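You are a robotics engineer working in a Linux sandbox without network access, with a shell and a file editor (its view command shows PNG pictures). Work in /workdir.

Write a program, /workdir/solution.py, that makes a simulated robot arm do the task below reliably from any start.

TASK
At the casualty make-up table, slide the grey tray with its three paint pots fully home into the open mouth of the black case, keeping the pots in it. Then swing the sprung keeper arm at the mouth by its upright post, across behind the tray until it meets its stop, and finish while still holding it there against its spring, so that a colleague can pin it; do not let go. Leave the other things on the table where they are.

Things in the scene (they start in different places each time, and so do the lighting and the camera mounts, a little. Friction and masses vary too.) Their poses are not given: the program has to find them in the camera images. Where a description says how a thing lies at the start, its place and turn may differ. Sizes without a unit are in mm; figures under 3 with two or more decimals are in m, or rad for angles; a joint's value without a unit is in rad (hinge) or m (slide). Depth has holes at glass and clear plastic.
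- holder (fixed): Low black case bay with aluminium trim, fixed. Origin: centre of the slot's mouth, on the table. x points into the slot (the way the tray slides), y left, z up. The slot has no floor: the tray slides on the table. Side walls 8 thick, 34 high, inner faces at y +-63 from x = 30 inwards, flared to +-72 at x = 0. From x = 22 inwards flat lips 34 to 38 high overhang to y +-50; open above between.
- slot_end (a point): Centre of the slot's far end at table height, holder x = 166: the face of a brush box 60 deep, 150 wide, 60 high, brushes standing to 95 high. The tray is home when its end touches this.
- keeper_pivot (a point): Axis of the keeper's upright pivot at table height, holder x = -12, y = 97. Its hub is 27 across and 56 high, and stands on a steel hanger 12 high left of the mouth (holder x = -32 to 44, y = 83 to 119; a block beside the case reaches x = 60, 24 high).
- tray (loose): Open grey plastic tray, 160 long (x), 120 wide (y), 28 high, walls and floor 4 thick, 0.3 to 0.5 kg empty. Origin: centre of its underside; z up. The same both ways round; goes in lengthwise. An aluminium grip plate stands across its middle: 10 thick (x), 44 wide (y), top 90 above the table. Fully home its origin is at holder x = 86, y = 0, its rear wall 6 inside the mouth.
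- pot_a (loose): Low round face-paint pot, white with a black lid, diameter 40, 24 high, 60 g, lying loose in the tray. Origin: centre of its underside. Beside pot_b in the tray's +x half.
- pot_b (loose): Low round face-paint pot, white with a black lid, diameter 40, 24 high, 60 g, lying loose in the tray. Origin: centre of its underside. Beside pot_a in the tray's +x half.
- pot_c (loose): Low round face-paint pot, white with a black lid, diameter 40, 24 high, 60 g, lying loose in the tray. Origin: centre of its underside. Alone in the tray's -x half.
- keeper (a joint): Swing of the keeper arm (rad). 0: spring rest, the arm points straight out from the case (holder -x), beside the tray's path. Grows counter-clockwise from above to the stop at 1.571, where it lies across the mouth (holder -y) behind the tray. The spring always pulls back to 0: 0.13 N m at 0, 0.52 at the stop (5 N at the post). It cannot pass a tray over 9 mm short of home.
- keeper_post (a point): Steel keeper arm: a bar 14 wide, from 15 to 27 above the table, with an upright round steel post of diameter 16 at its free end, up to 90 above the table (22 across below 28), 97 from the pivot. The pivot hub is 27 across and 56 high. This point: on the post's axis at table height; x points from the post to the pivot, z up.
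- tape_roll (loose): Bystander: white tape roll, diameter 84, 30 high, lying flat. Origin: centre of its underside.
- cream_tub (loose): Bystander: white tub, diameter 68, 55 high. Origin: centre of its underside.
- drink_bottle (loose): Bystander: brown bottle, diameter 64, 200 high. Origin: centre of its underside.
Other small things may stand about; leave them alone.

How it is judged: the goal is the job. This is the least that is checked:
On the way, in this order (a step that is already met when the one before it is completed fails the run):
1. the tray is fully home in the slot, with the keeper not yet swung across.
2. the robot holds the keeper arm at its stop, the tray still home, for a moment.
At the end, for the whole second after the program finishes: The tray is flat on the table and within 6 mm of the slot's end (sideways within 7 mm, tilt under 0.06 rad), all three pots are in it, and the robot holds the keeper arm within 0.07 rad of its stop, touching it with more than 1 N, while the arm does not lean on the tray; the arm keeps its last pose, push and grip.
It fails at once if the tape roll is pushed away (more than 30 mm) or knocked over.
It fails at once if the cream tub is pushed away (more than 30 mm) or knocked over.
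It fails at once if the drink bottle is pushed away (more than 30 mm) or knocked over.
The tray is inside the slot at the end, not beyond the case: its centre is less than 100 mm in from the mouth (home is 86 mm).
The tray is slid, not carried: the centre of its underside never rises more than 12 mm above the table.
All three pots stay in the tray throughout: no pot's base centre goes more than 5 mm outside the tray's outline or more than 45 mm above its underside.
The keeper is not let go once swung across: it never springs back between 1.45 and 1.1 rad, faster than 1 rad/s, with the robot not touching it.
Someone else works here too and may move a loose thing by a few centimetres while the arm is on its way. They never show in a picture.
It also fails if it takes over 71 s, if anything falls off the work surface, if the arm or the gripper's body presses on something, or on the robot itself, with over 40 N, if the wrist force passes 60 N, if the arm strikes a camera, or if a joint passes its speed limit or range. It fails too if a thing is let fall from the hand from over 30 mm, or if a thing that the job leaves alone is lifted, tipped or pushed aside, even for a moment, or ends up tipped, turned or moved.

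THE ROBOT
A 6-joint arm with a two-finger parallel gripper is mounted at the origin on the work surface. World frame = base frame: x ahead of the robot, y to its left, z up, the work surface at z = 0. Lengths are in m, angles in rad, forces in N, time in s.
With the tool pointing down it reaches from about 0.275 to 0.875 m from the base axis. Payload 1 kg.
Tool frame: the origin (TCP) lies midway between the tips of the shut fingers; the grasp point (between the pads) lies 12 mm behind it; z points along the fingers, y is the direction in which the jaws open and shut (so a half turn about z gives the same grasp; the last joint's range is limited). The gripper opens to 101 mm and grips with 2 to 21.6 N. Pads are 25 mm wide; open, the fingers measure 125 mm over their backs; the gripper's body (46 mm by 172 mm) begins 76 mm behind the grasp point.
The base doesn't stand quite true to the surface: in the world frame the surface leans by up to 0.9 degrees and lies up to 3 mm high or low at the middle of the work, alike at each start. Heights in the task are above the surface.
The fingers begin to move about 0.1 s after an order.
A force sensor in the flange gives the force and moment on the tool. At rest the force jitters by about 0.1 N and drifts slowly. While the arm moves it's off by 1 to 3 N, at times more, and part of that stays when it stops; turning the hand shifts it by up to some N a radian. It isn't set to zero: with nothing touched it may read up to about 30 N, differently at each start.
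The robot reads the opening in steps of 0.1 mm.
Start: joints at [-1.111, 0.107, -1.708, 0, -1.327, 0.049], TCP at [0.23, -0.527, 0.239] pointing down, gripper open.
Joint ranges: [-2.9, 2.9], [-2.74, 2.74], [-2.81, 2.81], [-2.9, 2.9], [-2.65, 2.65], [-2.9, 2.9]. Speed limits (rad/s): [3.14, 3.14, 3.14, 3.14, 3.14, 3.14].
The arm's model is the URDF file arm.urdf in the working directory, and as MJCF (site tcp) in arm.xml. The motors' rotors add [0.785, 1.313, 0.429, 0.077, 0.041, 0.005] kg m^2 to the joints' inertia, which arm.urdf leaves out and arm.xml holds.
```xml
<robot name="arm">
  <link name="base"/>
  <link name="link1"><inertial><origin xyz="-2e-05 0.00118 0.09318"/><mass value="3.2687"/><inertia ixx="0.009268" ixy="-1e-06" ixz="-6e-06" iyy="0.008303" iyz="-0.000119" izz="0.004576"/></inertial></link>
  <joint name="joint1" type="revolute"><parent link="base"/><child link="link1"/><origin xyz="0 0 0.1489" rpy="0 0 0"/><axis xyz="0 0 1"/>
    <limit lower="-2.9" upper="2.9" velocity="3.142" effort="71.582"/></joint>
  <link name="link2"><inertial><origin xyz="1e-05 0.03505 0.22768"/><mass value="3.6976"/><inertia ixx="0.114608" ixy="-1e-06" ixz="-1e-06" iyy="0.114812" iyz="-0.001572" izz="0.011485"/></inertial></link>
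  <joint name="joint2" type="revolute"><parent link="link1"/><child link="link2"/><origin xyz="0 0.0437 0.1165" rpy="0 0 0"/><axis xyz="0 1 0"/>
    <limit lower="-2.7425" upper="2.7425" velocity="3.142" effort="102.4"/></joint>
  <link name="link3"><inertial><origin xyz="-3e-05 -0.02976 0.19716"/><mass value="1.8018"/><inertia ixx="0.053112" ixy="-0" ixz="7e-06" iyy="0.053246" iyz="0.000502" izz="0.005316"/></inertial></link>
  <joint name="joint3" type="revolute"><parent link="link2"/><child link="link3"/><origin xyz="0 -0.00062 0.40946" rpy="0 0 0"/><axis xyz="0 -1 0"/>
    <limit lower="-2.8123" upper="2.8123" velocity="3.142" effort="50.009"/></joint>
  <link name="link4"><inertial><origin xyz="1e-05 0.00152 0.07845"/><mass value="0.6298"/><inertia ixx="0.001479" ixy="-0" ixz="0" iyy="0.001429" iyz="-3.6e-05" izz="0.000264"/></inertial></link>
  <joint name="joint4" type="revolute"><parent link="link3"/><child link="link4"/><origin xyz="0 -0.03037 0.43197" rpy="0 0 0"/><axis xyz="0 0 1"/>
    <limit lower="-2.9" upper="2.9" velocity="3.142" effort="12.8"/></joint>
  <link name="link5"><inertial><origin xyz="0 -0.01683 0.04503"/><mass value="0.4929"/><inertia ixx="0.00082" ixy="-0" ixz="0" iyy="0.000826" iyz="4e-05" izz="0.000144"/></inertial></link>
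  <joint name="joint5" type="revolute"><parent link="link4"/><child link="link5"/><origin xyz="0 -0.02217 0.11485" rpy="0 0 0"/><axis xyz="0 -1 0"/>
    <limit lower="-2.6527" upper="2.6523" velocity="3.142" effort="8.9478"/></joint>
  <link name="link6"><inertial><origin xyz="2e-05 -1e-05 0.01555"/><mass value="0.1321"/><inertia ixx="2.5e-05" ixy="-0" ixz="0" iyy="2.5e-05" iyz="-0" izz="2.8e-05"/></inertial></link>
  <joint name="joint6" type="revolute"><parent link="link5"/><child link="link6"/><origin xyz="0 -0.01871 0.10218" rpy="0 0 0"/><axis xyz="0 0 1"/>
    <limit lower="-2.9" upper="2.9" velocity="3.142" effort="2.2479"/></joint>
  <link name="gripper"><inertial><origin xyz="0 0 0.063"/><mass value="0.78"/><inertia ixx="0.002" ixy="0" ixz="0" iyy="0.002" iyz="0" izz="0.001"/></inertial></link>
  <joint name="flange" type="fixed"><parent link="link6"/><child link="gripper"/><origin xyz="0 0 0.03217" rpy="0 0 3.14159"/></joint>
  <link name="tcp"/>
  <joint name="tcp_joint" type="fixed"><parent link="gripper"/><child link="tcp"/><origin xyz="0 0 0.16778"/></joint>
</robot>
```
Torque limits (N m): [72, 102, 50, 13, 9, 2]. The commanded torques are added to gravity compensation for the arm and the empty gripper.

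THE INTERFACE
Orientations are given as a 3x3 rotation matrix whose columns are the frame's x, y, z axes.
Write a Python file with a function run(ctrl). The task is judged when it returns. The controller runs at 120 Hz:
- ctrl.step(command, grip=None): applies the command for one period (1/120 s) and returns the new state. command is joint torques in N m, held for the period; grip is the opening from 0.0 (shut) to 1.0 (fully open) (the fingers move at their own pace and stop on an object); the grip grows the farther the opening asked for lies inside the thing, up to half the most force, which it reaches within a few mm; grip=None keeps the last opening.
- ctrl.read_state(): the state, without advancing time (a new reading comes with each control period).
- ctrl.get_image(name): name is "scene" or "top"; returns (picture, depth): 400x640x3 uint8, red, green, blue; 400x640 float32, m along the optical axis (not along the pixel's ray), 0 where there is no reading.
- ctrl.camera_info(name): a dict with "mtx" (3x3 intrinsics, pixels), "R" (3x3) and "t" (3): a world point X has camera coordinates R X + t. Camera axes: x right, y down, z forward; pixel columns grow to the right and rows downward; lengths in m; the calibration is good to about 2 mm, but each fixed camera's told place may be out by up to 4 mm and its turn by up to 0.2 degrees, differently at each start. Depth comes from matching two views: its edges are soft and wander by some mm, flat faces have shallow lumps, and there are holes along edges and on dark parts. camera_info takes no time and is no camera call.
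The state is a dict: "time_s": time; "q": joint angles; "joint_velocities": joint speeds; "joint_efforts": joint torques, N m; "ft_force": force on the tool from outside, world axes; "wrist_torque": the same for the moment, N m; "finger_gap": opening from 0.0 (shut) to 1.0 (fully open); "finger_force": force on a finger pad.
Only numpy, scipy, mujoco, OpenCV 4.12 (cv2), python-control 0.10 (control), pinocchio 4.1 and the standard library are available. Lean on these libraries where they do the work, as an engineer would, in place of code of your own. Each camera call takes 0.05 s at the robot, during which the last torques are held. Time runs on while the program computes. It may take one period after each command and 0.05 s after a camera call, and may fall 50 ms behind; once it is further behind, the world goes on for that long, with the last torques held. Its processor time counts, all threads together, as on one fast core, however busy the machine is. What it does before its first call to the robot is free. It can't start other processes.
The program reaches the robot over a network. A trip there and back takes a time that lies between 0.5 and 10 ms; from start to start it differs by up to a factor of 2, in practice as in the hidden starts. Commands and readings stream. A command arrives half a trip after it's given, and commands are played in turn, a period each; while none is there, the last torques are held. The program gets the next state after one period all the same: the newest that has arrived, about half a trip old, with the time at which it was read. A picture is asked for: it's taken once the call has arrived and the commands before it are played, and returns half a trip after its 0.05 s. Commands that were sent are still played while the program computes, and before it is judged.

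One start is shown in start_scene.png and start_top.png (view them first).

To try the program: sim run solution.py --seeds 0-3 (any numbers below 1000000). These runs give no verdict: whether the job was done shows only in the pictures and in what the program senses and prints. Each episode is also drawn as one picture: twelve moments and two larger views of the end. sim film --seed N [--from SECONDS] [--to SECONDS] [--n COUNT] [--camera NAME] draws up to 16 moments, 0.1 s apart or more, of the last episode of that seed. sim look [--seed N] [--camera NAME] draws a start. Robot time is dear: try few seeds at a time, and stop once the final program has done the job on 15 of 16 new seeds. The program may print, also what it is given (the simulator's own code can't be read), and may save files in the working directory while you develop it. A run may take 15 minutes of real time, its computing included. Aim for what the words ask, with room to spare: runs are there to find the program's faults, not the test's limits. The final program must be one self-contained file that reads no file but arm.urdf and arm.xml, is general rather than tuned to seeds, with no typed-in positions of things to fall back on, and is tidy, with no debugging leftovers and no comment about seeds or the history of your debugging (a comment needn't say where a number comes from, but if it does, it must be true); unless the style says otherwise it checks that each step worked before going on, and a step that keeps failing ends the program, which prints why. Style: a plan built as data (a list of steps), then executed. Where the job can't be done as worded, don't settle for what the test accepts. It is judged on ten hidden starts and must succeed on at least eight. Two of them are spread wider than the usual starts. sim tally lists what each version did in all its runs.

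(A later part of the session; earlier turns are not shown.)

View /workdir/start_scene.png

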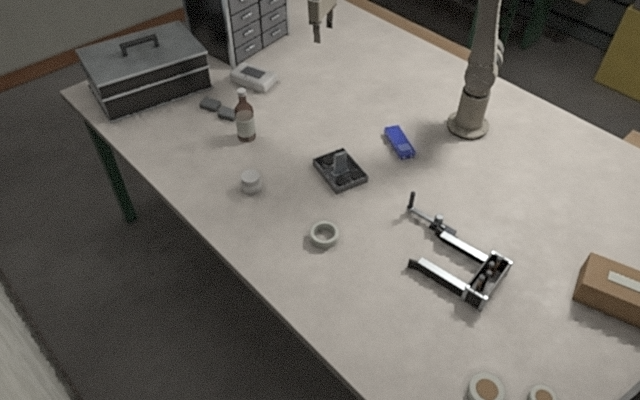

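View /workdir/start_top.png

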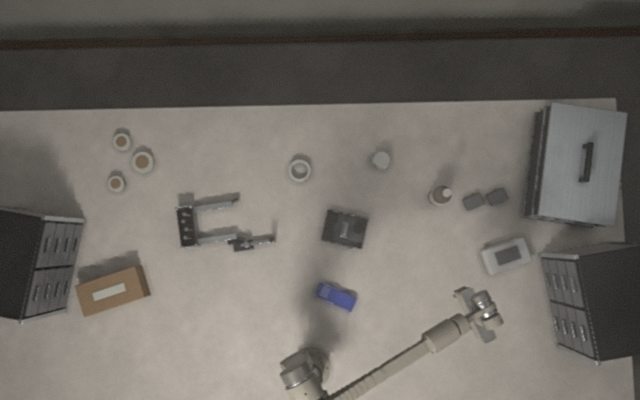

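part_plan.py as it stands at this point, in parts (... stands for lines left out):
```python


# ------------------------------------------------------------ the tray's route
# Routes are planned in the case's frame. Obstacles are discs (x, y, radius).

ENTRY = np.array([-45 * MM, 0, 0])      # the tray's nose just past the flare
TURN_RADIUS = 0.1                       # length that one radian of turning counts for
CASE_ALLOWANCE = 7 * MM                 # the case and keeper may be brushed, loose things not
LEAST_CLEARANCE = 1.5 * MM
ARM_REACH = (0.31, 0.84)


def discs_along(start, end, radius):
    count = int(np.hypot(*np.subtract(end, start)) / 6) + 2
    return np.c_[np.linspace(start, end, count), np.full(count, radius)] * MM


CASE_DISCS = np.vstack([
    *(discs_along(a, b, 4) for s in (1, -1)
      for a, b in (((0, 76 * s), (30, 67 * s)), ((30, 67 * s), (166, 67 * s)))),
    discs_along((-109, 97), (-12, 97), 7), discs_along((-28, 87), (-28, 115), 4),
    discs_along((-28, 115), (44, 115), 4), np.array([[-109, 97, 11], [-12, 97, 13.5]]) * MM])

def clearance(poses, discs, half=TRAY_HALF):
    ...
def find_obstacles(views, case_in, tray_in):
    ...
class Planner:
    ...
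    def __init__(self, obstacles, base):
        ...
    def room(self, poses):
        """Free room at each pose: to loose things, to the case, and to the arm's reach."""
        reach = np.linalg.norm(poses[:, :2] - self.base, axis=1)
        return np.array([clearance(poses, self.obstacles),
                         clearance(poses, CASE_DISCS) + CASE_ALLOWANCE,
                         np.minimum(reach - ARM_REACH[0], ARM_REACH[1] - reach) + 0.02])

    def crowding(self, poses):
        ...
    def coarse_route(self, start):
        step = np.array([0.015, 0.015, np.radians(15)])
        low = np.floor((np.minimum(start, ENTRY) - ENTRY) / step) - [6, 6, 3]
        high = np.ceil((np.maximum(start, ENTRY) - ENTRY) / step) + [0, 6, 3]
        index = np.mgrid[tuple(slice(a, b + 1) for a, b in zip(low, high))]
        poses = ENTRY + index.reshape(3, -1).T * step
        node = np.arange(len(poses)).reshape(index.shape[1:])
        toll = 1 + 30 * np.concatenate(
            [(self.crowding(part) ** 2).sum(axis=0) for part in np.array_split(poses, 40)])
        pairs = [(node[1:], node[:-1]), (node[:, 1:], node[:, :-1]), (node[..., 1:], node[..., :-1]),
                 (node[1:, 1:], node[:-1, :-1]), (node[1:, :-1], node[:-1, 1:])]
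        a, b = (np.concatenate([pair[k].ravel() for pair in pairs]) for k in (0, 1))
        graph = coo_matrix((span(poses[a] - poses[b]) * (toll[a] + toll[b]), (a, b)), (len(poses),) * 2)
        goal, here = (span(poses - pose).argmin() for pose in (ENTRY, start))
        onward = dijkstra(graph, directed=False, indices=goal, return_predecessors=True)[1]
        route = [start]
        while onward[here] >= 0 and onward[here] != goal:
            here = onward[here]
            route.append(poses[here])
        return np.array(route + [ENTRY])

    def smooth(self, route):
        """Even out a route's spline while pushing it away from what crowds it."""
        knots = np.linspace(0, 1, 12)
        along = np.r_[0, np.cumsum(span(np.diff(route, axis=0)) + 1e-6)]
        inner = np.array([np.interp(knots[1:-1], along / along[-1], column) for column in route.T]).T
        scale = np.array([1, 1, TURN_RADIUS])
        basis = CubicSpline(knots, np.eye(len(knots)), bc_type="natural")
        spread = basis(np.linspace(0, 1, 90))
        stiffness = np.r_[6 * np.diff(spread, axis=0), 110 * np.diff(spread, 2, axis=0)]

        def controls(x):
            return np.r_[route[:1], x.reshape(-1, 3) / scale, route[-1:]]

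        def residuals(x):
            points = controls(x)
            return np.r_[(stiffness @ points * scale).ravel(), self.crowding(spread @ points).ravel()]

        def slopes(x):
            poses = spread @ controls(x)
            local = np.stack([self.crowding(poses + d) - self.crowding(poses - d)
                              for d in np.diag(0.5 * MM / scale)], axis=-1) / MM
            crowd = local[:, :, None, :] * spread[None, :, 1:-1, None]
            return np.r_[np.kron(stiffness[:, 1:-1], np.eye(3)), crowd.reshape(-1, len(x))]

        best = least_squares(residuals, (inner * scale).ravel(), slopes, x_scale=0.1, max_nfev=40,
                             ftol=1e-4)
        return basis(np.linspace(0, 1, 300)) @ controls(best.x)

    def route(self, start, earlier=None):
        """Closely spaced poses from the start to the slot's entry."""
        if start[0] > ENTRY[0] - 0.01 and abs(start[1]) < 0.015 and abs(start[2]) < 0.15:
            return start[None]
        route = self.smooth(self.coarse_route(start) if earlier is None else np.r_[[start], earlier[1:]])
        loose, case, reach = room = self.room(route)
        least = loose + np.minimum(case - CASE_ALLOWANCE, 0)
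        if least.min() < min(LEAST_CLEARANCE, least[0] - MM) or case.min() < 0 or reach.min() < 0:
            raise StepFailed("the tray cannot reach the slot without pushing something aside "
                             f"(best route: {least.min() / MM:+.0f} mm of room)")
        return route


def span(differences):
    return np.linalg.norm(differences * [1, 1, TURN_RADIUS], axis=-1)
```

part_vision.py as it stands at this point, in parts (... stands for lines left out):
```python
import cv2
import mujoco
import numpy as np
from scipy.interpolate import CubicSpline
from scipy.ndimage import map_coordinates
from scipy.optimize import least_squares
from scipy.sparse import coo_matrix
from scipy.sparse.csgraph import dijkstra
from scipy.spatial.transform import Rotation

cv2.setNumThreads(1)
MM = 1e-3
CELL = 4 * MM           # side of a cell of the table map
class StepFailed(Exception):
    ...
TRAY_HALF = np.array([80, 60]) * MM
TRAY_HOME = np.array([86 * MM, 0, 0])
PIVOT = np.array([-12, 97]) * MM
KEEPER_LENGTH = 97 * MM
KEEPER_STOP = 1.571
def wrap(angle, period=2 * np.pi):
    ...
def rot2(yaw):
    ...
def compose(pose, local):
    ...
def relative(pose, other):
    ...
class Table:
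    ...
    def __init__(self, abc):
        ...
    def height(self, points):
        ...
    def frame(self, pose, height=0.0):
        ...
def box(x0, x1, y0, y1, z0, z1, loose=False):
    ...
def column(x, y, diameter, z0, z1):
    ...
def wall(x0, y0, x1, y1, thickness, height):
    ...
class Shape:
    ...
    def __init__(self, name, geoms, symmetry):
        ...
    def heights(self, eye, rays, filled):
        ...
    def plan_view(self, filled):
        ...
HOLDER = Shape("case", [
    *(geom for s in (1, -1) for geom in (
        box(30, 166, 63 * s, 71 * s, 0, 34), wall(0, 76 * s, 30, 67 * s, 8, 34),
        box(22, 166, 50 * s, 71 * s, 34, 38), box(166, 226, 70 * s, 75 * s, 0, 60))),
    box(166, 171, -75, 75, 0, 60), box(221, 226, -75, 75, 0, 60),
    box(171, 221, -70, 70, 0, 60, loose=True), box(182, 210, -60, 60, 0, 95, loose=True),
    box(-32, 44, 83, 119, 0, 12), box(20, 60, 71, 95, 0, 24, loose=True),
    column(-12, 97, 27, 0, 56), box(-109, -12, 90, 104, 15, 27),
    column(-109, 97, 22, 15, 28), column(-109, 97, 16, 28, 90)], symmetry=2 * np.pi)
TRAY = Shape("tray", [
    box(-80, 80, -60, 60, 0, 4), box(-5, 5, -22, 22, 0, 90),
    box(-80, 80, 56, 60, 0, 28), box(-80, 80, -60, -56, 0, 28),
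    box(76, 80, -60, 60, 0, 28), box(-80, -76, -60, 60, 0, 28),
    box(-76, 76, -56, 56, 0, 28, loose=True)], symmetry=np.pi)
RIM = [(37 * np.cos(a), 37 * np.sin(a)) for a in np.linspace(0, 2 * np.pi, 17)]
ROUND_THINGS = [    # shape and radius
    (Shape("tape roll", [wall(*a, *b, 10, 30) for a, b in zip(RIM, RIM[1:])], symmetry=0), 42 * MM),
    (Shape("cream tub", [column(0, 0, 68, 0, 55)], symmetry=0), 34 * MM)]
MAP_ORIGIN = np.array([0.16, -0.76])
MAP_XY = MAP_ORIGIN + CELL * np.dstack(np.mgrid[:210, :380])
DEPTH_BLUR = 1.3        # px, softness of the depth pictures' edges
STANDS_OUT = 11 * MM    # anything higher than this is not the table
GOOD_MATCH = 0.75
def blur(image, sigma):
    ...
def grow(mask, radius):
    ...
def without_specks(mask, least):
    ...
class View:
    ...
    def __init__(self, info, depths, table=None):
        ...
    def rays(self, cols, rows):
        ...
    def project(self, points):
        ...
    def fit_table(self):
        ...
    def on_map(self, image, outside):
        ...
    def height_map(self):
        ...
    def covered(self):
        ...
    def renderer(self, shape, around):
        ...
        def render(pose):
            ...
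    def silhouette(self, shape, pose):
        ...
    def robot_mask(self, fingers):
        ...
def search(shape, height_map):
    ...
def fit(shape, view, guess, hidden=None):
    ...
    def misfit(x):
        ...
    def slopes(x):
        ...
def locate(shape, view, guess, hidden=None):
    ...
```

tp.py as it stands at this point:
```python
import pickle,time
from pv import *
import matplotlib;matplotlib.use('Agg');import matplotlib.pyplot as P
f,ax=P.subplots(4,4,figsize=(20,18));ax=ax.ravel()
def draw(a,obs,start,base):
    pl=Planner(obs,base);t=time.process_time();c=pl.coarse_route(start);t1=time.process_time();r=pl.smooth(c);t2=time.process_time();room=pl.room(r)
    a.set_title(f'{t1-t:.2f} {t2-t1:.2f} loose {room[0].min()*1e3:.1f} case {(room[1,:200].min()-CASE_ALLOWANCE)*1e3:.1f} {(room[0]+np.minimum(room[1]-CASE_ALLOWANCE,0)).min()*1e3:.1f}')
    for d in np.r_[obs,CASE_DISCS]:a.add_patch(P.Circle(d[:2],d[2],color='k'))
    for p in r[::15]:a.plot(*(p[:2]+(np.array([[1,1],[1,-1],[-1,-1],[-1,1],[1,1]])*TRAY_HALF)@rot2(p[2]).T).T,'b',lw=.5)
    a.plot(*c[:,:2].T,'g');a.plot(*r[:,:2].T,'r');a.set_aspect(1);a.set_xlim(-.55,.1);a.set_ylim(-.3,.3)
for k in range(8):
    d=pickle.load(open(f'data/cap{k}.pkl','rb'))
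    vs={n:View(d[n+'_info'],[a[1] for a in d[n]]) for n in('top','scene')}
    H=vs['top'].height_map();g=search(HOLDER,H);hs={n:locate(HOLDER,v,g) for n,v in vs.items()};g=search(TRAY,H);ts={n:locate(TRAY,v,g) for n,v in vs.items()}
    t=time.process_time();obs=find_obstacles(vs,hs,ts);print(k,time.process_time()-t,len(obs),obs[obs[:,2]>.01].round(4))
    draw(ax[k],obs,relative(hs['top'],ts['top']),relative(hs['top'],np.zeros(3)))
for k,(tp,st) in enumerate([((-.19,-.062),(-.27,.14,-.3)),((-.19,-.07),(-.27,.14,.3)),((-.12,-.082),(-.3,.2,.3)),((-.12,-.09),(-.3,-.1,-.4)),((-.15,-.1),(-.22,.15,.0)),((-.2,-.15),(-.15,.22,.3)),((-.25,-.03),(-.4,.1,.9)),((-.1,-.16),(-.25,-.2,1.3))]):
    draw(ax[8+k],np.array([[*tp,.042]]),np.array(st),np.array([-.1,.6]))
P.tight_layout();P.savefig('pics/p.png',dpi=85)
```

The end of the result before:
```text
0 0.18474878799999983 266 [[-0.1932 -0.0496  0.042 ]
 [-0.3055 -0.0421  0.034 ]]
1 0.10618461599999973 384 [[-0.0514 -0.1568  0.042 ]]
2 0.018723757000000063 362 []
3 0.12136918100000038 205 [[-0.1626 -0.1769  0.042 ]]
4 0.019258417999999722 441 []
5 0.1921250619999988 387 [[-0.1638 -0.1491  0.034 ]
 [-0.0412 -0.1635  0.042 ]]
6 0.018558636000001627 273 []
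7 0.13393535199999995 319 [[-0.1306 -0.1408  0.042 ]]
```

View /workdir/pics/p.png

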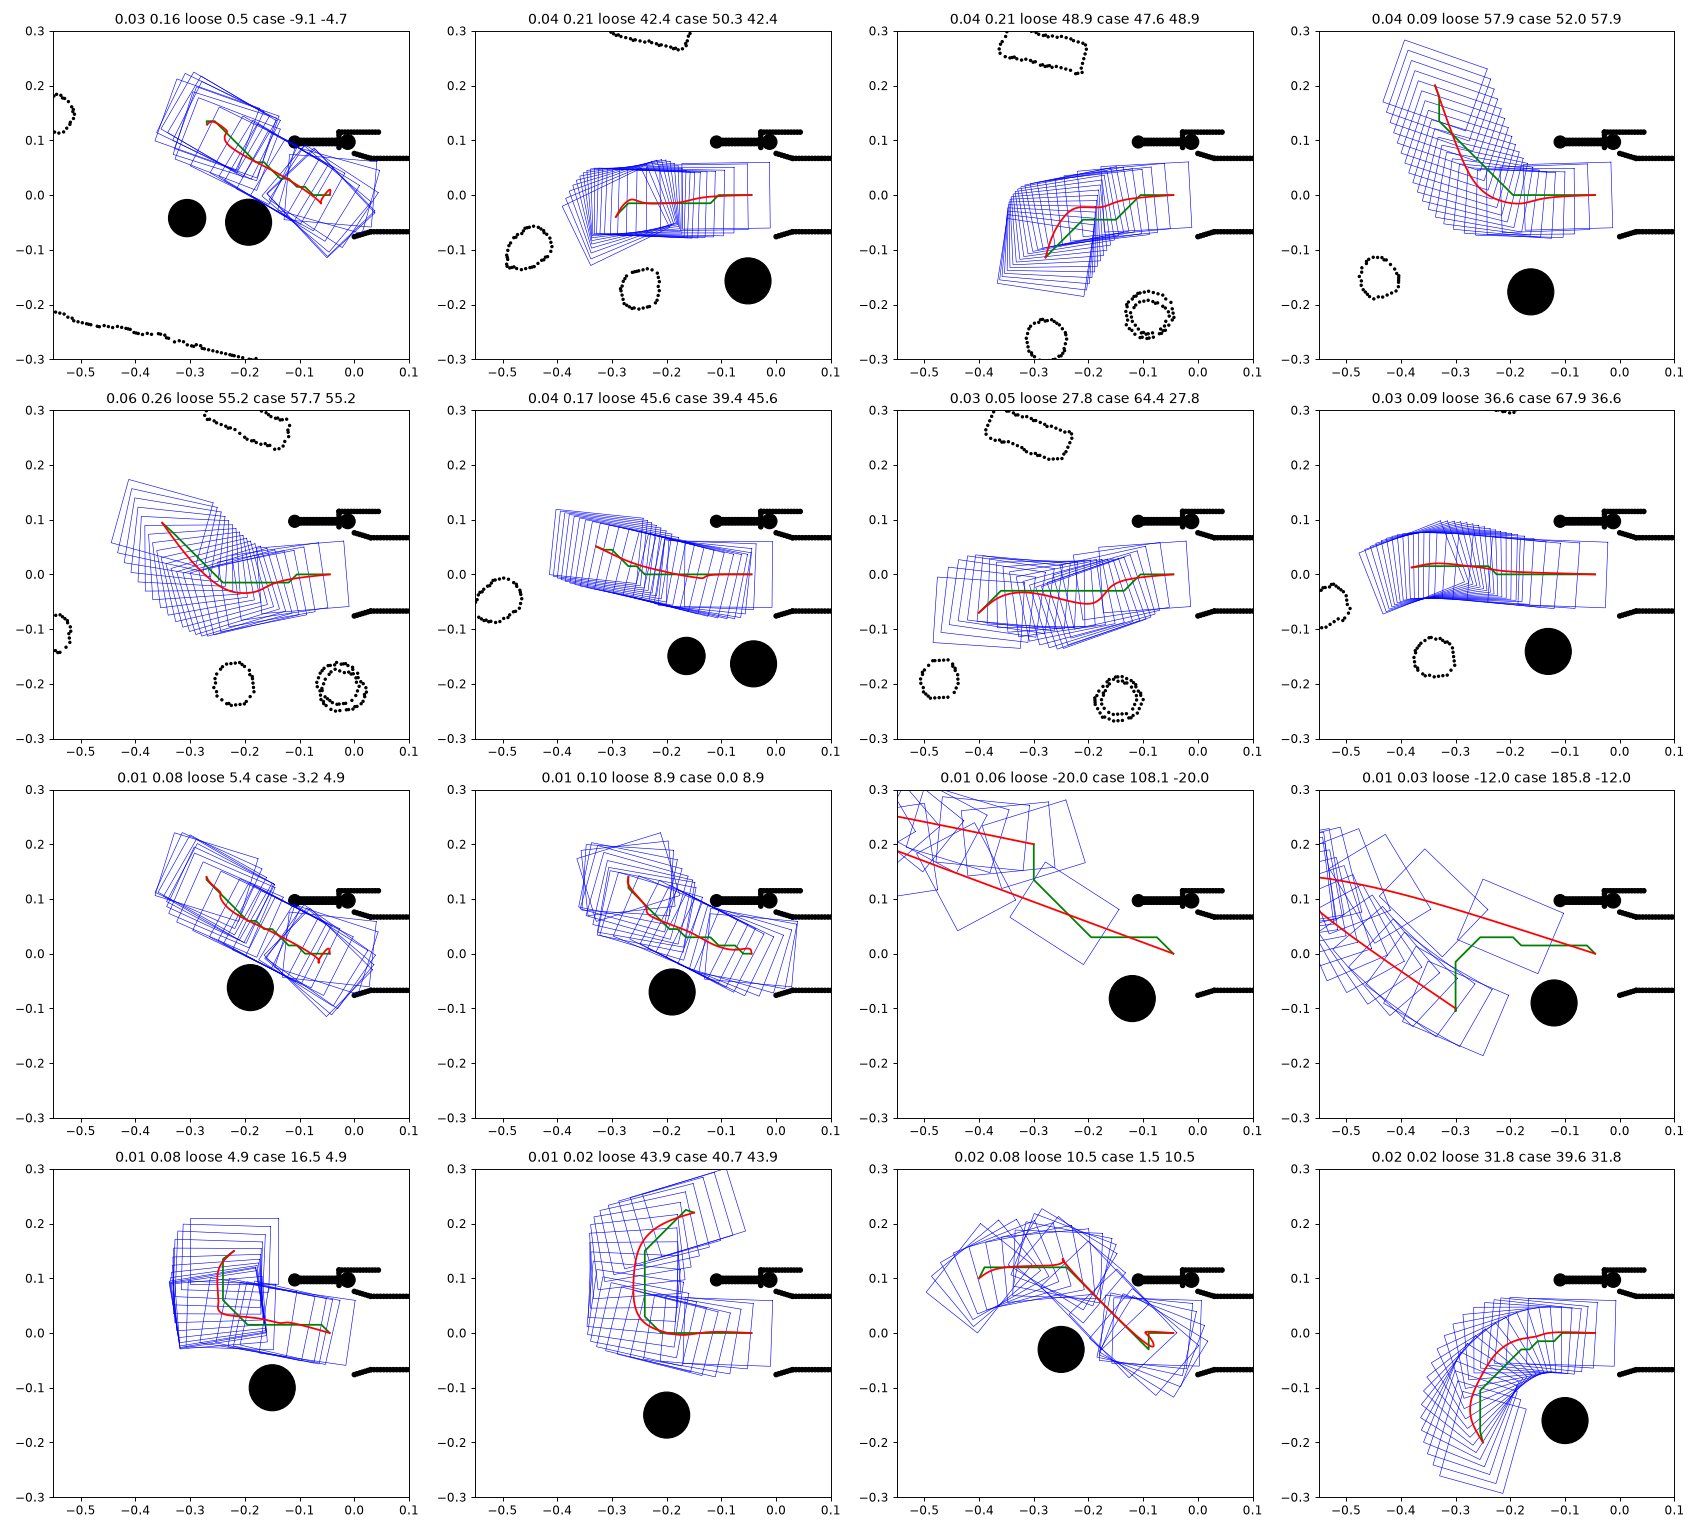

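```bash
cd /workdir; python3 - <<'E'
s=open('part_plan.py').read()
a=s.index('    def smooth');b=s.index('def span')
s=s[:a]+'''    def smooth(self, route):
        """Fit a spline to a route and shift it sideways, away from what crowds it."""
        knots = np.linspace(0, 1, 14)
        basis = CubicSpline(knots, np.eye(len(knots)), bc_type="natural")
        spread = basis(np.linspace(0, 1, 90))
        stiffness = np.r_[6 * np.diff(spread, axis=0), 110 * np.diff(spread, 2, axis=0)]
        controls = resample(route, len(knots)) * POSE_SCALE
        sideways = np.zeros((len(knots), 3, 2 * len(knots) - 4))
        for k in range(len(knots) - 2):
            sideways[k + 1, :, 2 * k:2 * k + 2] = null_space([controls[k + 2] - controls[k]])[:, :2]

        def residuals(x):
            points = controls + sideways @ x
            return np.r_[(stiffness @ points).ravel(),
                         self.crowding(spread @ points / POSE_SCALE).ravel()]

        def slopes(x):
            poses = spread @ (controls + sideways @ x) / POSE_SCALE
            local = np.stack([self.crowding(poses + d) - self.crowding(poses - d)
                              for d in np.diag(0.5 * MM / POSE_SCALE)], axis=-1) / MM
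            crowd = np.einsum("cpi,pix->cpx", local, np.tensordot(spread, sideways, 1))
            return np.r_[np.tensordot(stiffness, sideways, 1).reshape(-1, len(x)),
                         crowd.reshape(-1, len(x))]

        best = least_squares(residuals, np.zeros(sideways.shape[2]), slopes, bounds=(-0.02, 0.02),
                             max_nfev=15, ftol=1e-4)
        return basis(np.linspace(0, 1, 300)) @ (controls + sideways @ best.x) / POSE_SCALE

    def route(self, start):
        """Closely spaced poses from the start to the slot's entry."""
        if start[0] > ENTRY[0] - 0.01 and abs(start[1]) < 0.015 and abs(start[2]) < 0.15:
            return start[None]
        route = self.smooth(self.smooth(self.coarse_route(start)))
        loose, keeper, case, reach = self.room(route)
        spare = loose + np.minimum(keeper - KEEPER_ALLOWANCE, 0)
        if spare.min() < min(LEAST_CLEARANCE, spare[0] - MM) or min(keeper.min(), case.min()) < 0:
            raise StepFailed("the way to the slot is too narrow for the tray: it would push something "
                             f"aside (room on the best route: {min(spare.min(), case.min()) / MM:+.0f} mm)")
        if reach.min() < 0:
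            raise StepFailed("the only way to the slot is out of the arm's reach")
        return route


def span(differences):
    return np.linalg.norm(differences * POSE_SCALE, axis=-1)


def resample(route, count):
    along = np.r_[0, np.cumsum(span(np.diff(route, axis=0)) + 1e-9)]
    return make_interp_spline(along, route, k=1)(np.linspace(0, along[-1], count))
'''
s=s.replace("TURN_RADIUS = 0.1                       # length that one radian of turning counts for","POSE_SCALE = np.array([1, 1, 0.1])      # one radian of turning counts as 0.1 m of way")
s=s.replace("CASE_ALLOWANCE = 7 * MM                 # the case and keeper may be brushed, loose things not","KEEPER_ALLOWANCE = 6 * MM               # the keeper may be brushed in a narrow gap, loose things not")
s=s.replace('''    discs_along((-109, 97), (-12, 97), 7), discs_along((-28, 87), (-28, 115), 4),
    discs_along((-28, 115), (44, 115), 4), np.array([[-109, 97, 11], [-12, 97, 13.5]]) * MM])
''','''    discs_along((-28, 87), (-28, 115), 4), discs_along((-28, 115), (44, 115), 4)])
KEEPER_DISCS = np.r_[discs_along((-109, 97), (-12, 97), 7), np.array([[-109, 97, 11]]) * MM]
''')
s=s.replace('''clearance(poses, CASE_DISCS) + CASE_ALLOWANCE,''','''clearance(poses, KEEPER_DISCS) + KEEPER_ALLOWANCE,
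                         clearance(poses, CASE_DISCS),''').replace("to loose things, to the case, and to the arm's reach","to loose things, the keeper, the case and the arm's reach")
s=s.replace("step = np.array([0.015, 0.015, np.radians(15)])","step = np.array([0.01, 0.01, np.radians(7.5)])").replace("- [6, 6, 3]","- [9, 9, 6]").replace("+ [0, 6, 3]","+ [0, 9, 6]")
open('part_plan.py','w').write(s)
s=open('part_vision.py').read()
s=s.replace("import CubicSpline\nfrom scipy.ndimage import map_coordinates","import CubicSpline, make_interp_spline\nfrom scipy.linalg import null_space")
open('part_vision.py','w').write(s)
s=open('tp.py').read()
s=s.replace("r=pl.smooth(c)","r=pl.smooth(pl.smooth(c))").replace("case {(room[1,:200].min()-CASE_ALLOWANCE)","case {room[2].min()*1e3:.1f} kp {(room[1].min()-CASE_ALLOWANCE)").replace("CASE_ALLOWANCE","KEEPER_ALLOWANCE").replace("obs,CASE_DISCS","obs,CASE_DISCS,KEEPER_DISCS")
open('tp.py','w').write(s)
E
cat part_vision.py part_plan.py > pv.py;OMP_NUM_THREADS=1 python3 tp.py >/dev/null
cat > part_arm.py <<'E'


# ----------------------------------------------------------------------- arm

DT = 1 / 120
KP = np.array([220, 420, 190, 30, 20, 7.0])
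KD = np.array([25, 45, 18, 2.4, 1.5, 0.15])
DRY_FRICTION = np.array([0.65, 0.95, 0.8, 0.15, 0.11, 0.02])
VISCOUS_FRICTION = np.array([1.2, 1.6, 0.8, 0.2, 0.22, 0.1])
INTEGRAL_RATE = 3.0                             # 1/s
GIVE = np.array([4 * MM] * 3 + [0.05, 0.05, 0.15])   # m/N and rad/(N m) beyond the effort limit
FREE = np.array([12, 12, 12, 2, 2, 0.6])        # effort limits in hand axes, N and N m
MAX_OPENING = 101 * MM
TOOL_DOWN = np.array([[0, 1, 0], [1, 0, 0], [0, 0, -1.0]])  # jaws along the hand pose's x


class Arm:
    """Servo for a hand pose (x, y, yaw, fingertip height over the table).

    A joint PD loop follows the pose. An integrator adds the missing force and moment up to a
    limit for each hand axis; beyond that limit the hand gives way like a soft spring.
    """

    def __init__(self, ctrl):
        self.model = mujoco.MjModel.from_xml_path("arm.xml")
        self.data = mujoco.MjData(self.model)
        self.ctrl = ctrl
        self.state = ctrl.read_state()
        self.table = Table([0, 0, 0])
        self.q_goal = np.array(self.state["q"])
        self.speed_goal = np.zeros(6)
        self.effort, self.given = np.zeros(6), np.zeros(6)
        self.limit, self.press = FREE, 0.0
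        self.grip = 1.0
        self.force = np.array(self.state["ft_force"])
        self.force_zero = self.force.copy()
        self.goal = np.zeros(4)
        self.goal = self.pose()

    def kinematics(self, q):
        self.data.qpos[:] = q
        mujoco.mj_kinematics(self.model, self.data)
        mujoco.mj_comPos(self.model, self.data)
        jacobian = np.zeros((6, 6))
        mujoco.mj_jacSite(self.model, self.data, jacobian[:3], jacobian[3:], 0)
        return self.data.site_xpos[0].copy(), self.data.site_xmat[0].reshape(3, 3).copy(), jacobian

    def pose(self):
        """The measured hand pose, its yaw counted on from the goal's."""
        position, axes, _ = self.kinematics(self.state["q"])
        height = self.table.height(position)
        yaw = self.goal[2] + wrap(np.arctan2(axes[1, 1], axes[0, 1]) - self.goal[2])
        return np.r_[(position - height * self.table.normal)[:2], yaw, height]

    def fingers(self):
        """Tip and root of each finger in the world."""
        position, axes, _ = self.kinematics(self.state["q"])
        side = self.gap() / 2 + 6 * MM
        return [position + np.array([[0, y, -0.01], [0, y, -0.1]]) @ axes.T for y in (side, -side)]

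    def gap(self):
        return self.state["finger_gap"] * MAX_OPENING

    def felt(self):
        """Force on the hand since the last tare, in hand axes."""
        return (self.force - self.force_zero) @ self.table.frame(self.goal)[1]

    def tare(self):
        self.force_zero = self.force.copy()

    def easy_yaw(self, pose, turn=0.0):
        """Of the two yaws that give the same grasp, the one that winds the last joint least."""
        q6 = self.q_goal[5] + wrap(np.arctan2(pose[1], pose[0]) - np.arctan2(self.goal[1], self.goal[0]))
        centre = self.goal[2] + q6 - turn / 2
        return centre + wrap(pose[2] - centre, np.pi)

    def tick(self, goal, drag=0.0):
        """Follow a goal for one period; drag is the friction expected against the motion."""
        rate = (goal - self.goal) / DT
        self.goal = np.array(goal)
        position, hand = self.table.frame(goal, goal[3])
        to_world = np.kron(np.eye(2), hand)
        given = to_world @ self.given
        axes = Rotation.from_rotvec(given[3:]).as_matrix() @ hand @ TOOL_DOWN
        at, at_axes, jacobian = self.kinematics(self.q_goal)
        miss = np.r_[position + given[:3] - at, Rotation.from_matrix(axes @ at_axes.T).as_rotvec()]
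        self.q_goal += np.linalg.solve(jacobian, miss).clip(-2 * DT, 2 * DT)
        speed = np.linalg.solve(jacobian, [rate[0], rate[1], rate[3], 0, 0, rate[2]])
        acceleration = ((speed - self.speed_goal) / DT).clip(-6, 6)
        self.speed_goal = speed

        spring = KP * (self.q_goal - self.state["q"])
        wanted = self.effort + INTEGRAL_RATE * DT * np.linalg.solve(jacobian.T, spring) @ to_world
        self.effort = wanted.clip(-self.limit, self.limit)
        self.given -= GIVE * (wanted - self.effort) + 0.7 * DT * self.given
        wrench = to_world @ (self.effort - [0, 0, self.press, 0, 0, 0])
        wrench[:2] += drag * rate[:2] / np.hypot(span(rate[:3]), 0.004)

        inertia = np.zeros(6)
        mujoco.mj_makeM(self.model, self.data)
        mujoco.mj_mulM(self.model, self.data, inertia, acceleration)
        torque = (spring + KD * (speed - self.state["joint_velocities"]) + inertia + jacobian.T @ wrench
                  + DRY_FRICTION * np.tanh(speed / 0.01) + VISCOUS_FRICTION * speed)
        self.state = self.ctrl.step(torque, self.grip)
        self.force += 0.15 * (self.state["ft_force"] - self.force)

    def hold(self, seconds):
        for _ in range(round(seconds / DT)):
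            self.tick(self.goal)

    def follow(self, path, speed, guard=22.0, drag=0.0, acceleration=0.5):
        """Run along closely spaced poses, at a speed that may differ from pose to pose."""
        steps = np.linalg.norm(np.diff(path, axis=0) * [*POSE_SCALE, 1], axis=1)
        speed = np.broadcast_to(speed, len(path))
        times = np.r_[0, np.cumsum(steps / speed[1:] + 1e-9)]
        ramp = 2 * round(max(speed.max() / acceleration, 0.3) / DT / 2) + 1
        clock = np.arange(-ramp, times[-1] / DT + ramp) * DT
        goals = make_interp_spline(times, path, k=1)(clock.clip(0, times[-1]))
        window = np.hanning(ramp)
        for goal in convolve1d(goals, window / window.sum(), axis=0)[ramp // 2:-(ramp // 2)]:
            self.tick(goal, drag)
            if np.linalg.norm(self.felt()) > guard:
                raise StepFailed(f"the hand met something unexpected ({np.linalg.norm(self.felt()):.0f} N)")

    def move(self, *goals, speed=0.3, **options):
        self.follow(np.array([self.goal, *goals]), speed, **options)

    def move_to_height(self, height, speed=0.15, **options):
        self.move(np.r_[self.goal[:3], height], speed=speed, **options)

    def adopt_pose(self):
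        """Make the place to which the hand has given way its goal."""
        self.goal = np.r_[compose(self.goal, self.given[[0, 1, 5]]), self.goal[3] + self.given[2]]
        self.given[[0, 1, 2, 5]] = 0

    def relax(self):
        """Stop pushing on whatever the hand touches, and stay there."""
        self.adopt_pose()
        start, end, effort = self.goal, self.pose(), self.effort.copy()
        self.limit, self.press = FREE, 0.0
        for share in np.linspace(0, 1, 40):
            self.goal, self.effort = start + share * (end - start), (1 - share) * effort
            self.tick(self.goal)

    def set_jaws(self, opening):
        """Order an opening and wait until the fingers have stopped."""
        self.grip = opening / MAX_OPENING
        self.hold(0.2)
        for _ in range(20):
            before = self.gap()
            self.hold(0.1)
            if abs(self.gap() - before) < 0.3 * MM:
                break


# ---------------------------------------------------------------------- steps

TRAVEL_HEIGHT = 0.26        # fingertips clear the bottle
HOVER_HEIGHT = 0.125        # fingertips clear the grip plate, the post and the brushes
PLATE_GRIP_HEIGHT = 0.046
POST_GRIP_HEIGHT = 0.050
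HAND_HALF = np.array([86, 23]) * MM
TRAY_DRAG = 2.5             # N, typical friction of the tray on the table
CAMERAS = ("top", "scene")


def post_pose(angle):
    """Hand pose on the post at a keeper angle, in the case's frame; +x is the way it swings."""
    within = min(angle, KEEPER_STOP)
    place = PIVOT - KEEPER_LENGTH * np.array([np.cos(within), np.sin(within)])
    return compose(np.r_[place, within - np.pi / 2], np.array([(angle - within) * KEEPER_LENGTH, 0, 0]))


class Job:
    """The steps of the job, and what has been seen and felt so far."""

    def __init__(self, ctrl):
        self.ctrl, self.arm = ctrl, Arm(ctrl)
        self.look_pose = np.r_[self.arm.goal[:3], TRAVEL_HEIGHT]
        self.views = {}         # per camera: the view with the arm out of the way
        self.case_in = {}       # per camera: the case's pose as that camera sees it
        self.tray_in = {}
        self.case = None        # the case's pose in the arm's frame
        self.tray = None        # the tray's pose in the case's frame
        self.planner = None
        self.holds_keeper = False

    def look(self, name, frames):
        depths = []
        for _ in range(frames):
            depths.append(self.ctrl.get_image(name)[1])
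            self.arm.tick(self.arm.goal)
        table = self.views[name].table if name in self.views else None
        return View(self.ctrl.camera_info(name), depths, table)

    def in_world(self, poses, height):
        """Hand poses for poses in the case's frame, with the jaws' half turn kept as it is."""
        path = np.array([np.r_[compose(self.case, pose), height] for pose in poses])
        path[:, 2] += np.pi * np.rint((self.arm.goal[2] - path[0, 2]) / np.pi)
        return path

    def hand_in_case(self):
        pose = relative(self.case, self.arm.pose())
        return np.r_[pose[:2], wrap(pose[2], np.pi)]

    def hover(self, pose, turn, via_height):
        place = compose(self.case, pose)
        place[2] = self.arm.easy_yaw(place, turn)
        self.arm.move(np.r_[self.arm.goal[:3], via_height], np.r_[place, via_height], speed=0.35)
        self.arm.move_to_height(HOVER_HEIGHT, speed=0.25)
        self.arm.hold(0.3)

    def find_case(self):
        self.views = {name: self.look(name, 4) for name in CAMERAS}
        guess = search(HOLDER, self.views["top"].height_map())
        self.case_in = {name: locate(HOLDER, view, guess) for name, view in self.views.items()}
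        self.case = np.mean(list(self.case_in.values()), axis=0)
        self.arm.table = Table(np.mean([view.table.abc for view in self.views.values()], axis=0))
        self.arm.goal = self.arm.pose()

    def survey(self):
        """Find the tray and all that stands about, and make sure that there is a way."""
        self.views = {name: self.look(name, 4) for name in CAMERAS}
        top = self.views["top"]
        guess = search(TRAY, top.height_map())
        guess[2] = self.case[2] + wrap(guess[2] - self.case[2], np.pi)
        seen = relative(self.case_in["top"], guess)
        for name, view in self.views.items():
            case = self.case_in[name]
            self.tray_in[name] = locate(TRAY, view, compose(case, seen), view.silhouette(HOLDER, case))
        self.tray = np.mean([relative(self.case_in[n], self.tray_in[n]) for n in CAMERAS], axis=0)
        self.planner = Planner(find_obstacles(self.views, self.case_in, self.tray_in),
                               relative(self.case, np.zeros(3)))
        self.route = self.planner.route(self.tray)

        tall = top.points[(top.height > 0.11) & (top.height < 0.22) & ~grow(top.height > 0.25, 6)]
        tall = (tall[:, :2] - self.case_in["top"][:2]) @ rot2(self.case_in["top"][2])
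        swing = np.array([post_pose(angle) for angle in np.linspace(0, KEEPER_STOP, 12)])
        if clearance(swing, np.c_[tall, np.full(len(tall), 0.02)], HAND_HALF).min() < 0:
            raise StepFailed("something tall stands where the hand has to swing the keeper")

    def reach_over_tray(self):
        self.arm.grip = 1.0
        self.hover(self.tray, -self.tray[2], TRAVEL_HEIGHT)

    def check_scene(self, tolerance):
        """Make sure that nobody has moved the tray or anything near its route; note the tray's pose."""
        case, before = self.case_in["scene"], self.views["scene"]
        view = self.look("scene", 3)
        robot = view.robot_mask(self.arm.fingers())
        tray = locate(TRAY, view, self.tray_in["scene"], robot | view.silhouette(HOLDER, case))
        shift = relative(self.tray_in["scene"], tray)
        if span(shift) > tolerance:
            raise StepFailed(f"the tray has been moved by {span(shift) / MM:.0f} mm")
        ignored = robot | grow(before.height > 0.11, 5) | ~view.valid | ~before.valid | grow(
            view.silhouette(TRAY, tray) | view.silhouette(TRAY, self.tray_in["scene"]), 2)
        risen = without_specks(blur(np.where(ignored, 0, view.height - before.height), 1.0) > 0.014, 25)
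        spots = (view.points[risen][:, :2] - case[:2]) @ rot2(case[2])
        if clearance(self.route[::10], np.c_[spots, np.zeros(len(spots))]).min() < 0.05:
            raise StepFailed("something near the tray's route has been moved")
        return compose(self.tray, shift)

    def lower_hand(self, height):
        self.arm.tare()
        self.arm.move_to_height(height, speed=0.08, guard=9.0)
        self.arm.hold(0.3)

    def close_on(self, thickness, name):
        """Shut the jaws, letting the hand centre itself, and check what they hold."""
        arm = self.arm
        arm.tare()
        arm.limit = FREE * [0.05, 1, 1, 1, 1, 1]
        arm.set_jaws(0.0)
        arm.relax()
        if abs(arm.gap() - thickness) > 3 * MM or arm.state["finger_force"] < 2:
            raise StepFailed(f"the jaws did not close on the {name} (gap {arm.gap() / MM:.1f} mm)")

    def tie_case_to_hand(self):
        """The hand is now where the tray is seen: this takes out the cameras' common error."""
        self.tray = self.check_scene(tolerance=15 * MM)
        hand = self.arm.pose()
        self.case[:2] = hand[:2] - rot2(self.case[2]) @ self.tray[:2]
        self.route = self.planner.route(self.hand_in_case())

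    def slide_to_entry(self):
        arm = self.arm
        if len(self.route) == 1:
            return
        room = self.planner.room(self.route)[:3].min(axis=0)
        path = self.in_world(self.route, arm.goal[3])
        arm.limit, arm.press = np.array([7, 5, 0, 2, 2, 0.4]), 1.5
        arm.follow(path, np.interp(room, [0.005, 0.04], [0.025, 0.07]), drag=TRAY_DRAG, guard=16.0,
                   acceleration=0.1)
        miss = span(self.hand_in_case() - ENTRY)
        if miss > 15 * MM:
            raise StepFailed(f"the tray stuck {miss / MM:.0f} mm short of the slot's entry")

    def push_home(self):
        arm = self.arm
        arm.limit, arm.press = np.array([5, 1, 0, 2, 2, 0.08]), 1.5
        near, beyond = self.in_world([TRAY_HOME + [x, 0, 0] for x in (-0.015, 0.018)], arm.goal[3])
        arm.follow(np.array([arm.goal, near, beyond]), np.array([0, 0.05, 0.02]), drag=TRAY_DRAG,
                   acceleration=0.1)
        arm.hold(0.4)
        short = TRAY_HOME[0] - self.hand_in_case()[0]
        resistance = -arm.felt()[0] * np.sign(np.cos(arm.goal[2] - self.case[2]))
        arm.relax()
        if abs(short) > 7 * MM or resistance < 3:
            raise StepFailed(f"the tray stopped {short / MM:.0f} mm short of home, against {resistance:.1f} N")
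        self.case = compose(self.case, np.array([self.hand_in_case()[0] - TRAY_HOME[0], 0, 0]))

    def let_go(self):
        self.arm.relax()
        self.arm.set_jaws(0.06)
        if self.arm.gap() < 0.05:
            raise StepFailed("the jaws did not open")
        self.arm.tare()

    def reach_over_post(self):
        self.arm.move_to_height(HOVER_HEIGHT)
        self.hover(post_pose(0), KEEPER_STOP, HOVER_HEIGHT)

    def check_tray_home(self):
        view, case = self.look("scene", 3), self.case_in["scene"]
        hidden = view.robot_mask(self.arm.fingers()) | view.silhouette(HOLDER, case)
        off = relative(case, locate(TRAY, view, compose(case, TRAY_HOME), hidden)) - TRAY_HOME
        if abs(off[0]) > 7 * MM:
            raise StepFailed(f"the tray is seen {-off[0] / MM:.0f} mm short of home")

    def swing_keeper(self):
        arm = self.arm
        self.holds_keeper = True
        arm.limit = np.array([9, 1, 1, 2, 2, 0.4])
        angles = np.linspace(0, KEEPER_STOP + 0.2, 90)
        path = self.in_world([post_pose(angle) for angle in angles], arm.goal[3])
        path += np.linspace(1, 0, len(path))[:, None] * (arm.goal - path[0])
        arm.follow(path, np.interp(angles, [1.2, 1.5], [0.07, 0.025]), acceleration=0.1)

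    def hold_keeper(self):
        """Keep pressing, and check that the post is in the jaws and stands at its stop."""
        arm = self.arm
        arm.hold(1.2)
        short = post_pose(KEEPER_STOP)[0] - self.hand_in_case()[0]
        resistance = -arm.felt()[0] * np.sign(np.cos(arm.goal[2] - self.case[2]))
        if abs(short) > 5 * MM or resistance < 4 or abs(arm.gap() - 16 * MM) > 3 * MM:
            raise StepFailed(f"the keeper is held {short / MM:.0f} mm short of its stop, "
                             f"against {resistance:.1f} N, jaws {arm.gap() / MM:.0f} mm apart")

    def withdraw(self):
        """Put down whatever is held, guiding the keeper back first, and clear the cameras' view."""
        arm = self.arm
        if self.holds_keeper:
            arm.adopt_pose()
            angle = np.arctan2(*(PIVOT - self.hand_in_case()[:2])[::-1])
            path = self.in_world([post_pose(a) for a in np.linspace(angle, 0, 60)], arm.goal[3])
            arm.follow(np.r_[[arm.goal], path], 0.06, guard=35.0)
            self.holds_keeper = False
        if arm.gap() < 0.05:
            self.let_go()
        arm.relax()
        arm.tare()
        arm.move_to_height(TRAVEL_HEIGHT, speed=0.25, guard=35.0)
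        arm.move(self.look_pose, speed=0.4)
        arm.hold(0.3)


# ----------------------------------------------------------------------- plan

class Step(NamedTuple):
    name: str
    action: Callable
    arguments: tuple = ()
    resume_at: str = "survey the table"     # where to go on after a failure and a withdrawal


PLAN = [
    Step("find the case", Job.find_case, resume_at="find the case"),
    Step("survey the table", Job.survey),
    Step("reach over the tray", Job.reach_over_tray),
    Step("check that nothing has moved", Job.check_scene, (6 * MM,)),
    Step("lower the hand round the grip plate", Job.lower_hand, (PLATE_GRIP_HEIGHT,)),
    Step("grip the plate", Job.close_on, (10 * MM, "grip plate")),
    Step("check the tray in the hand", Job.tie_case_to_hand),
    Step("slide the tray to the slot", Job.slide_to_entry),
    Step("push the tray home", Job.push_home),
    Step("let go of the tray", Job.let_go),
    Step("reach over the post", Job.reach_over_post),
    Step("check that the tray is home", Job.check_tray_home),
    Step("lower the hand round the post", Job.lower_hand, (POST_GRIP_HEIGHT,)),
    Step("grip the post", Job.close_on, (16 * MM, "post")),
    Step("swing the keeper to its stop", Job.swing_keeper),
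    Step("hold the keeper", Job.hold_keeper),
]
MOST_FAILURES = 3       # of one step
LAST_RESTART = 40.0     # s; later than this, a fresh start would not finish in time


def run(ctrl):
    job = Job(ctrl)
    names = [step.name for step in PLAN]
    failures = Counter()
    index = 0
    while index < len(PLAN):
        step = PLAN[index]
        try:
            step.action(job, *step.arguments)
            index += 1
        except StepFailed as reason:
            failures[step.name] += 1
            print(f"Could not {step.name}: {reason}.")
            if failures[step.name] >= MOST_FAILURES or job.arm.state["time_s"] > LAST_RESTART:
                print("Giving up: the job is not done.")
                job.arm.hold(0.5)
                return
            job.withdraw()
            index = names.index(step.resume_at)
    print("The tray is home and the keeper is held at its stop.")
E
python3 - <<'E'
s=open('/workdir/part_vision.py').read()
s='''"""Slide the paint tray home into the case, then swing the keeper to its stop and hold it there.

PLAN, near the end of the file, lists the steps; run() executes them.
"""
from collections import Counter
from typing import Callable, NamedTuple

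'''+s.replace("from scipy.optimize","from scipy.ndimage import convolve1d\nfrom scipy.optimize")
open('/workdir/part_vision.py','w').write(s)
E
cat part_vision.py part_plan.py part_arm.py > solution.py
cat > dbg_tail.py <<'E'

import pickle
_LOG=[];_cur=[0];_tick=Arm.tick;_run=run;_V=[]
def _t(self,goal,drag=0.0):
    _tick(self,goal,drag);s=self.state
    ax=self.kinematics(s['q'])[1]
    _LOG.append(np.r_[s['time_s'],_cur[0],self.goal,self.pose(),self.felt(),self.effort,self.given,self.gap(),s['finger_force'],(ax[:,2]@self.table.frame(self.goal)[1])[:2],s['q']])
Arm.tick=_t
_fit=fit
def fit(shape,view,guess,hidden=None):
    p,m=_fit(shape,view,guess,hidden)
    if _cur[0]>1:print('      fit',shape.name,_f(relative(guess,p)),round(m,2))
    return p,m
_f=lambda p:(np.array(p[:3])*[1e3,1e3,57.3]).round(1).tolist()
def _w(i,st):
    def a(job,*args):
        _cur[0]=i;_V[:]=[job]
        try:st.action(job,*args)
        finally:
            A=job.arm;x=''
            if i==0:x=f"case {_f(job.case)} d {_f(job.case_in['scene']-job.case_in['top'])}"
            if i==1 and hasattr(job,'route'):x=f"tray {_f(job.tray)} room {(job.planner.room(job.route).min(1)*1e3).round(1)}"
            if i in(5,6,7,8,9,13,14,15):x=f"hand {_f(job.hand_in_case())} felt {A.felt().round(1)} gap {A.gap()*1e3:.1f} ff {A.state['finger_force']:.1f} case {_f(job.case)}"
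            if x:print(f"{A.state['time_s']:.1f} {st.name[:16]}: {x}")
            _cur[0]=-1
    return st._replace(action=a)
PLAN=[_w(i,s) for i,s in enumerate(PLAN)]
def run(ctrl):
    try:_run(ctrl)
    finally:
        k=int(abs(ctrl.camera_info('top')['t'][0])*1e6)%100000;print('log',k);np.save(f'logs/{k}.npy',np.array(_LOG))
E
mkdir -p logs; cat solution.py dbg_tail.py > dbg.py; sim run dbg.py --seeds 0
```

View /workdir/pics/p.png

```text
seed 0: stopped at 0.37 s: joint 5 passed its speed limit (0.37 s, 0.05 s of it while the program computed)
  peaks (forces smoothed over 0.04 s; joint_speed as a share of its limit): {'wrist_N': 3.99, 'joint_speed': 1.18}
1 run
```

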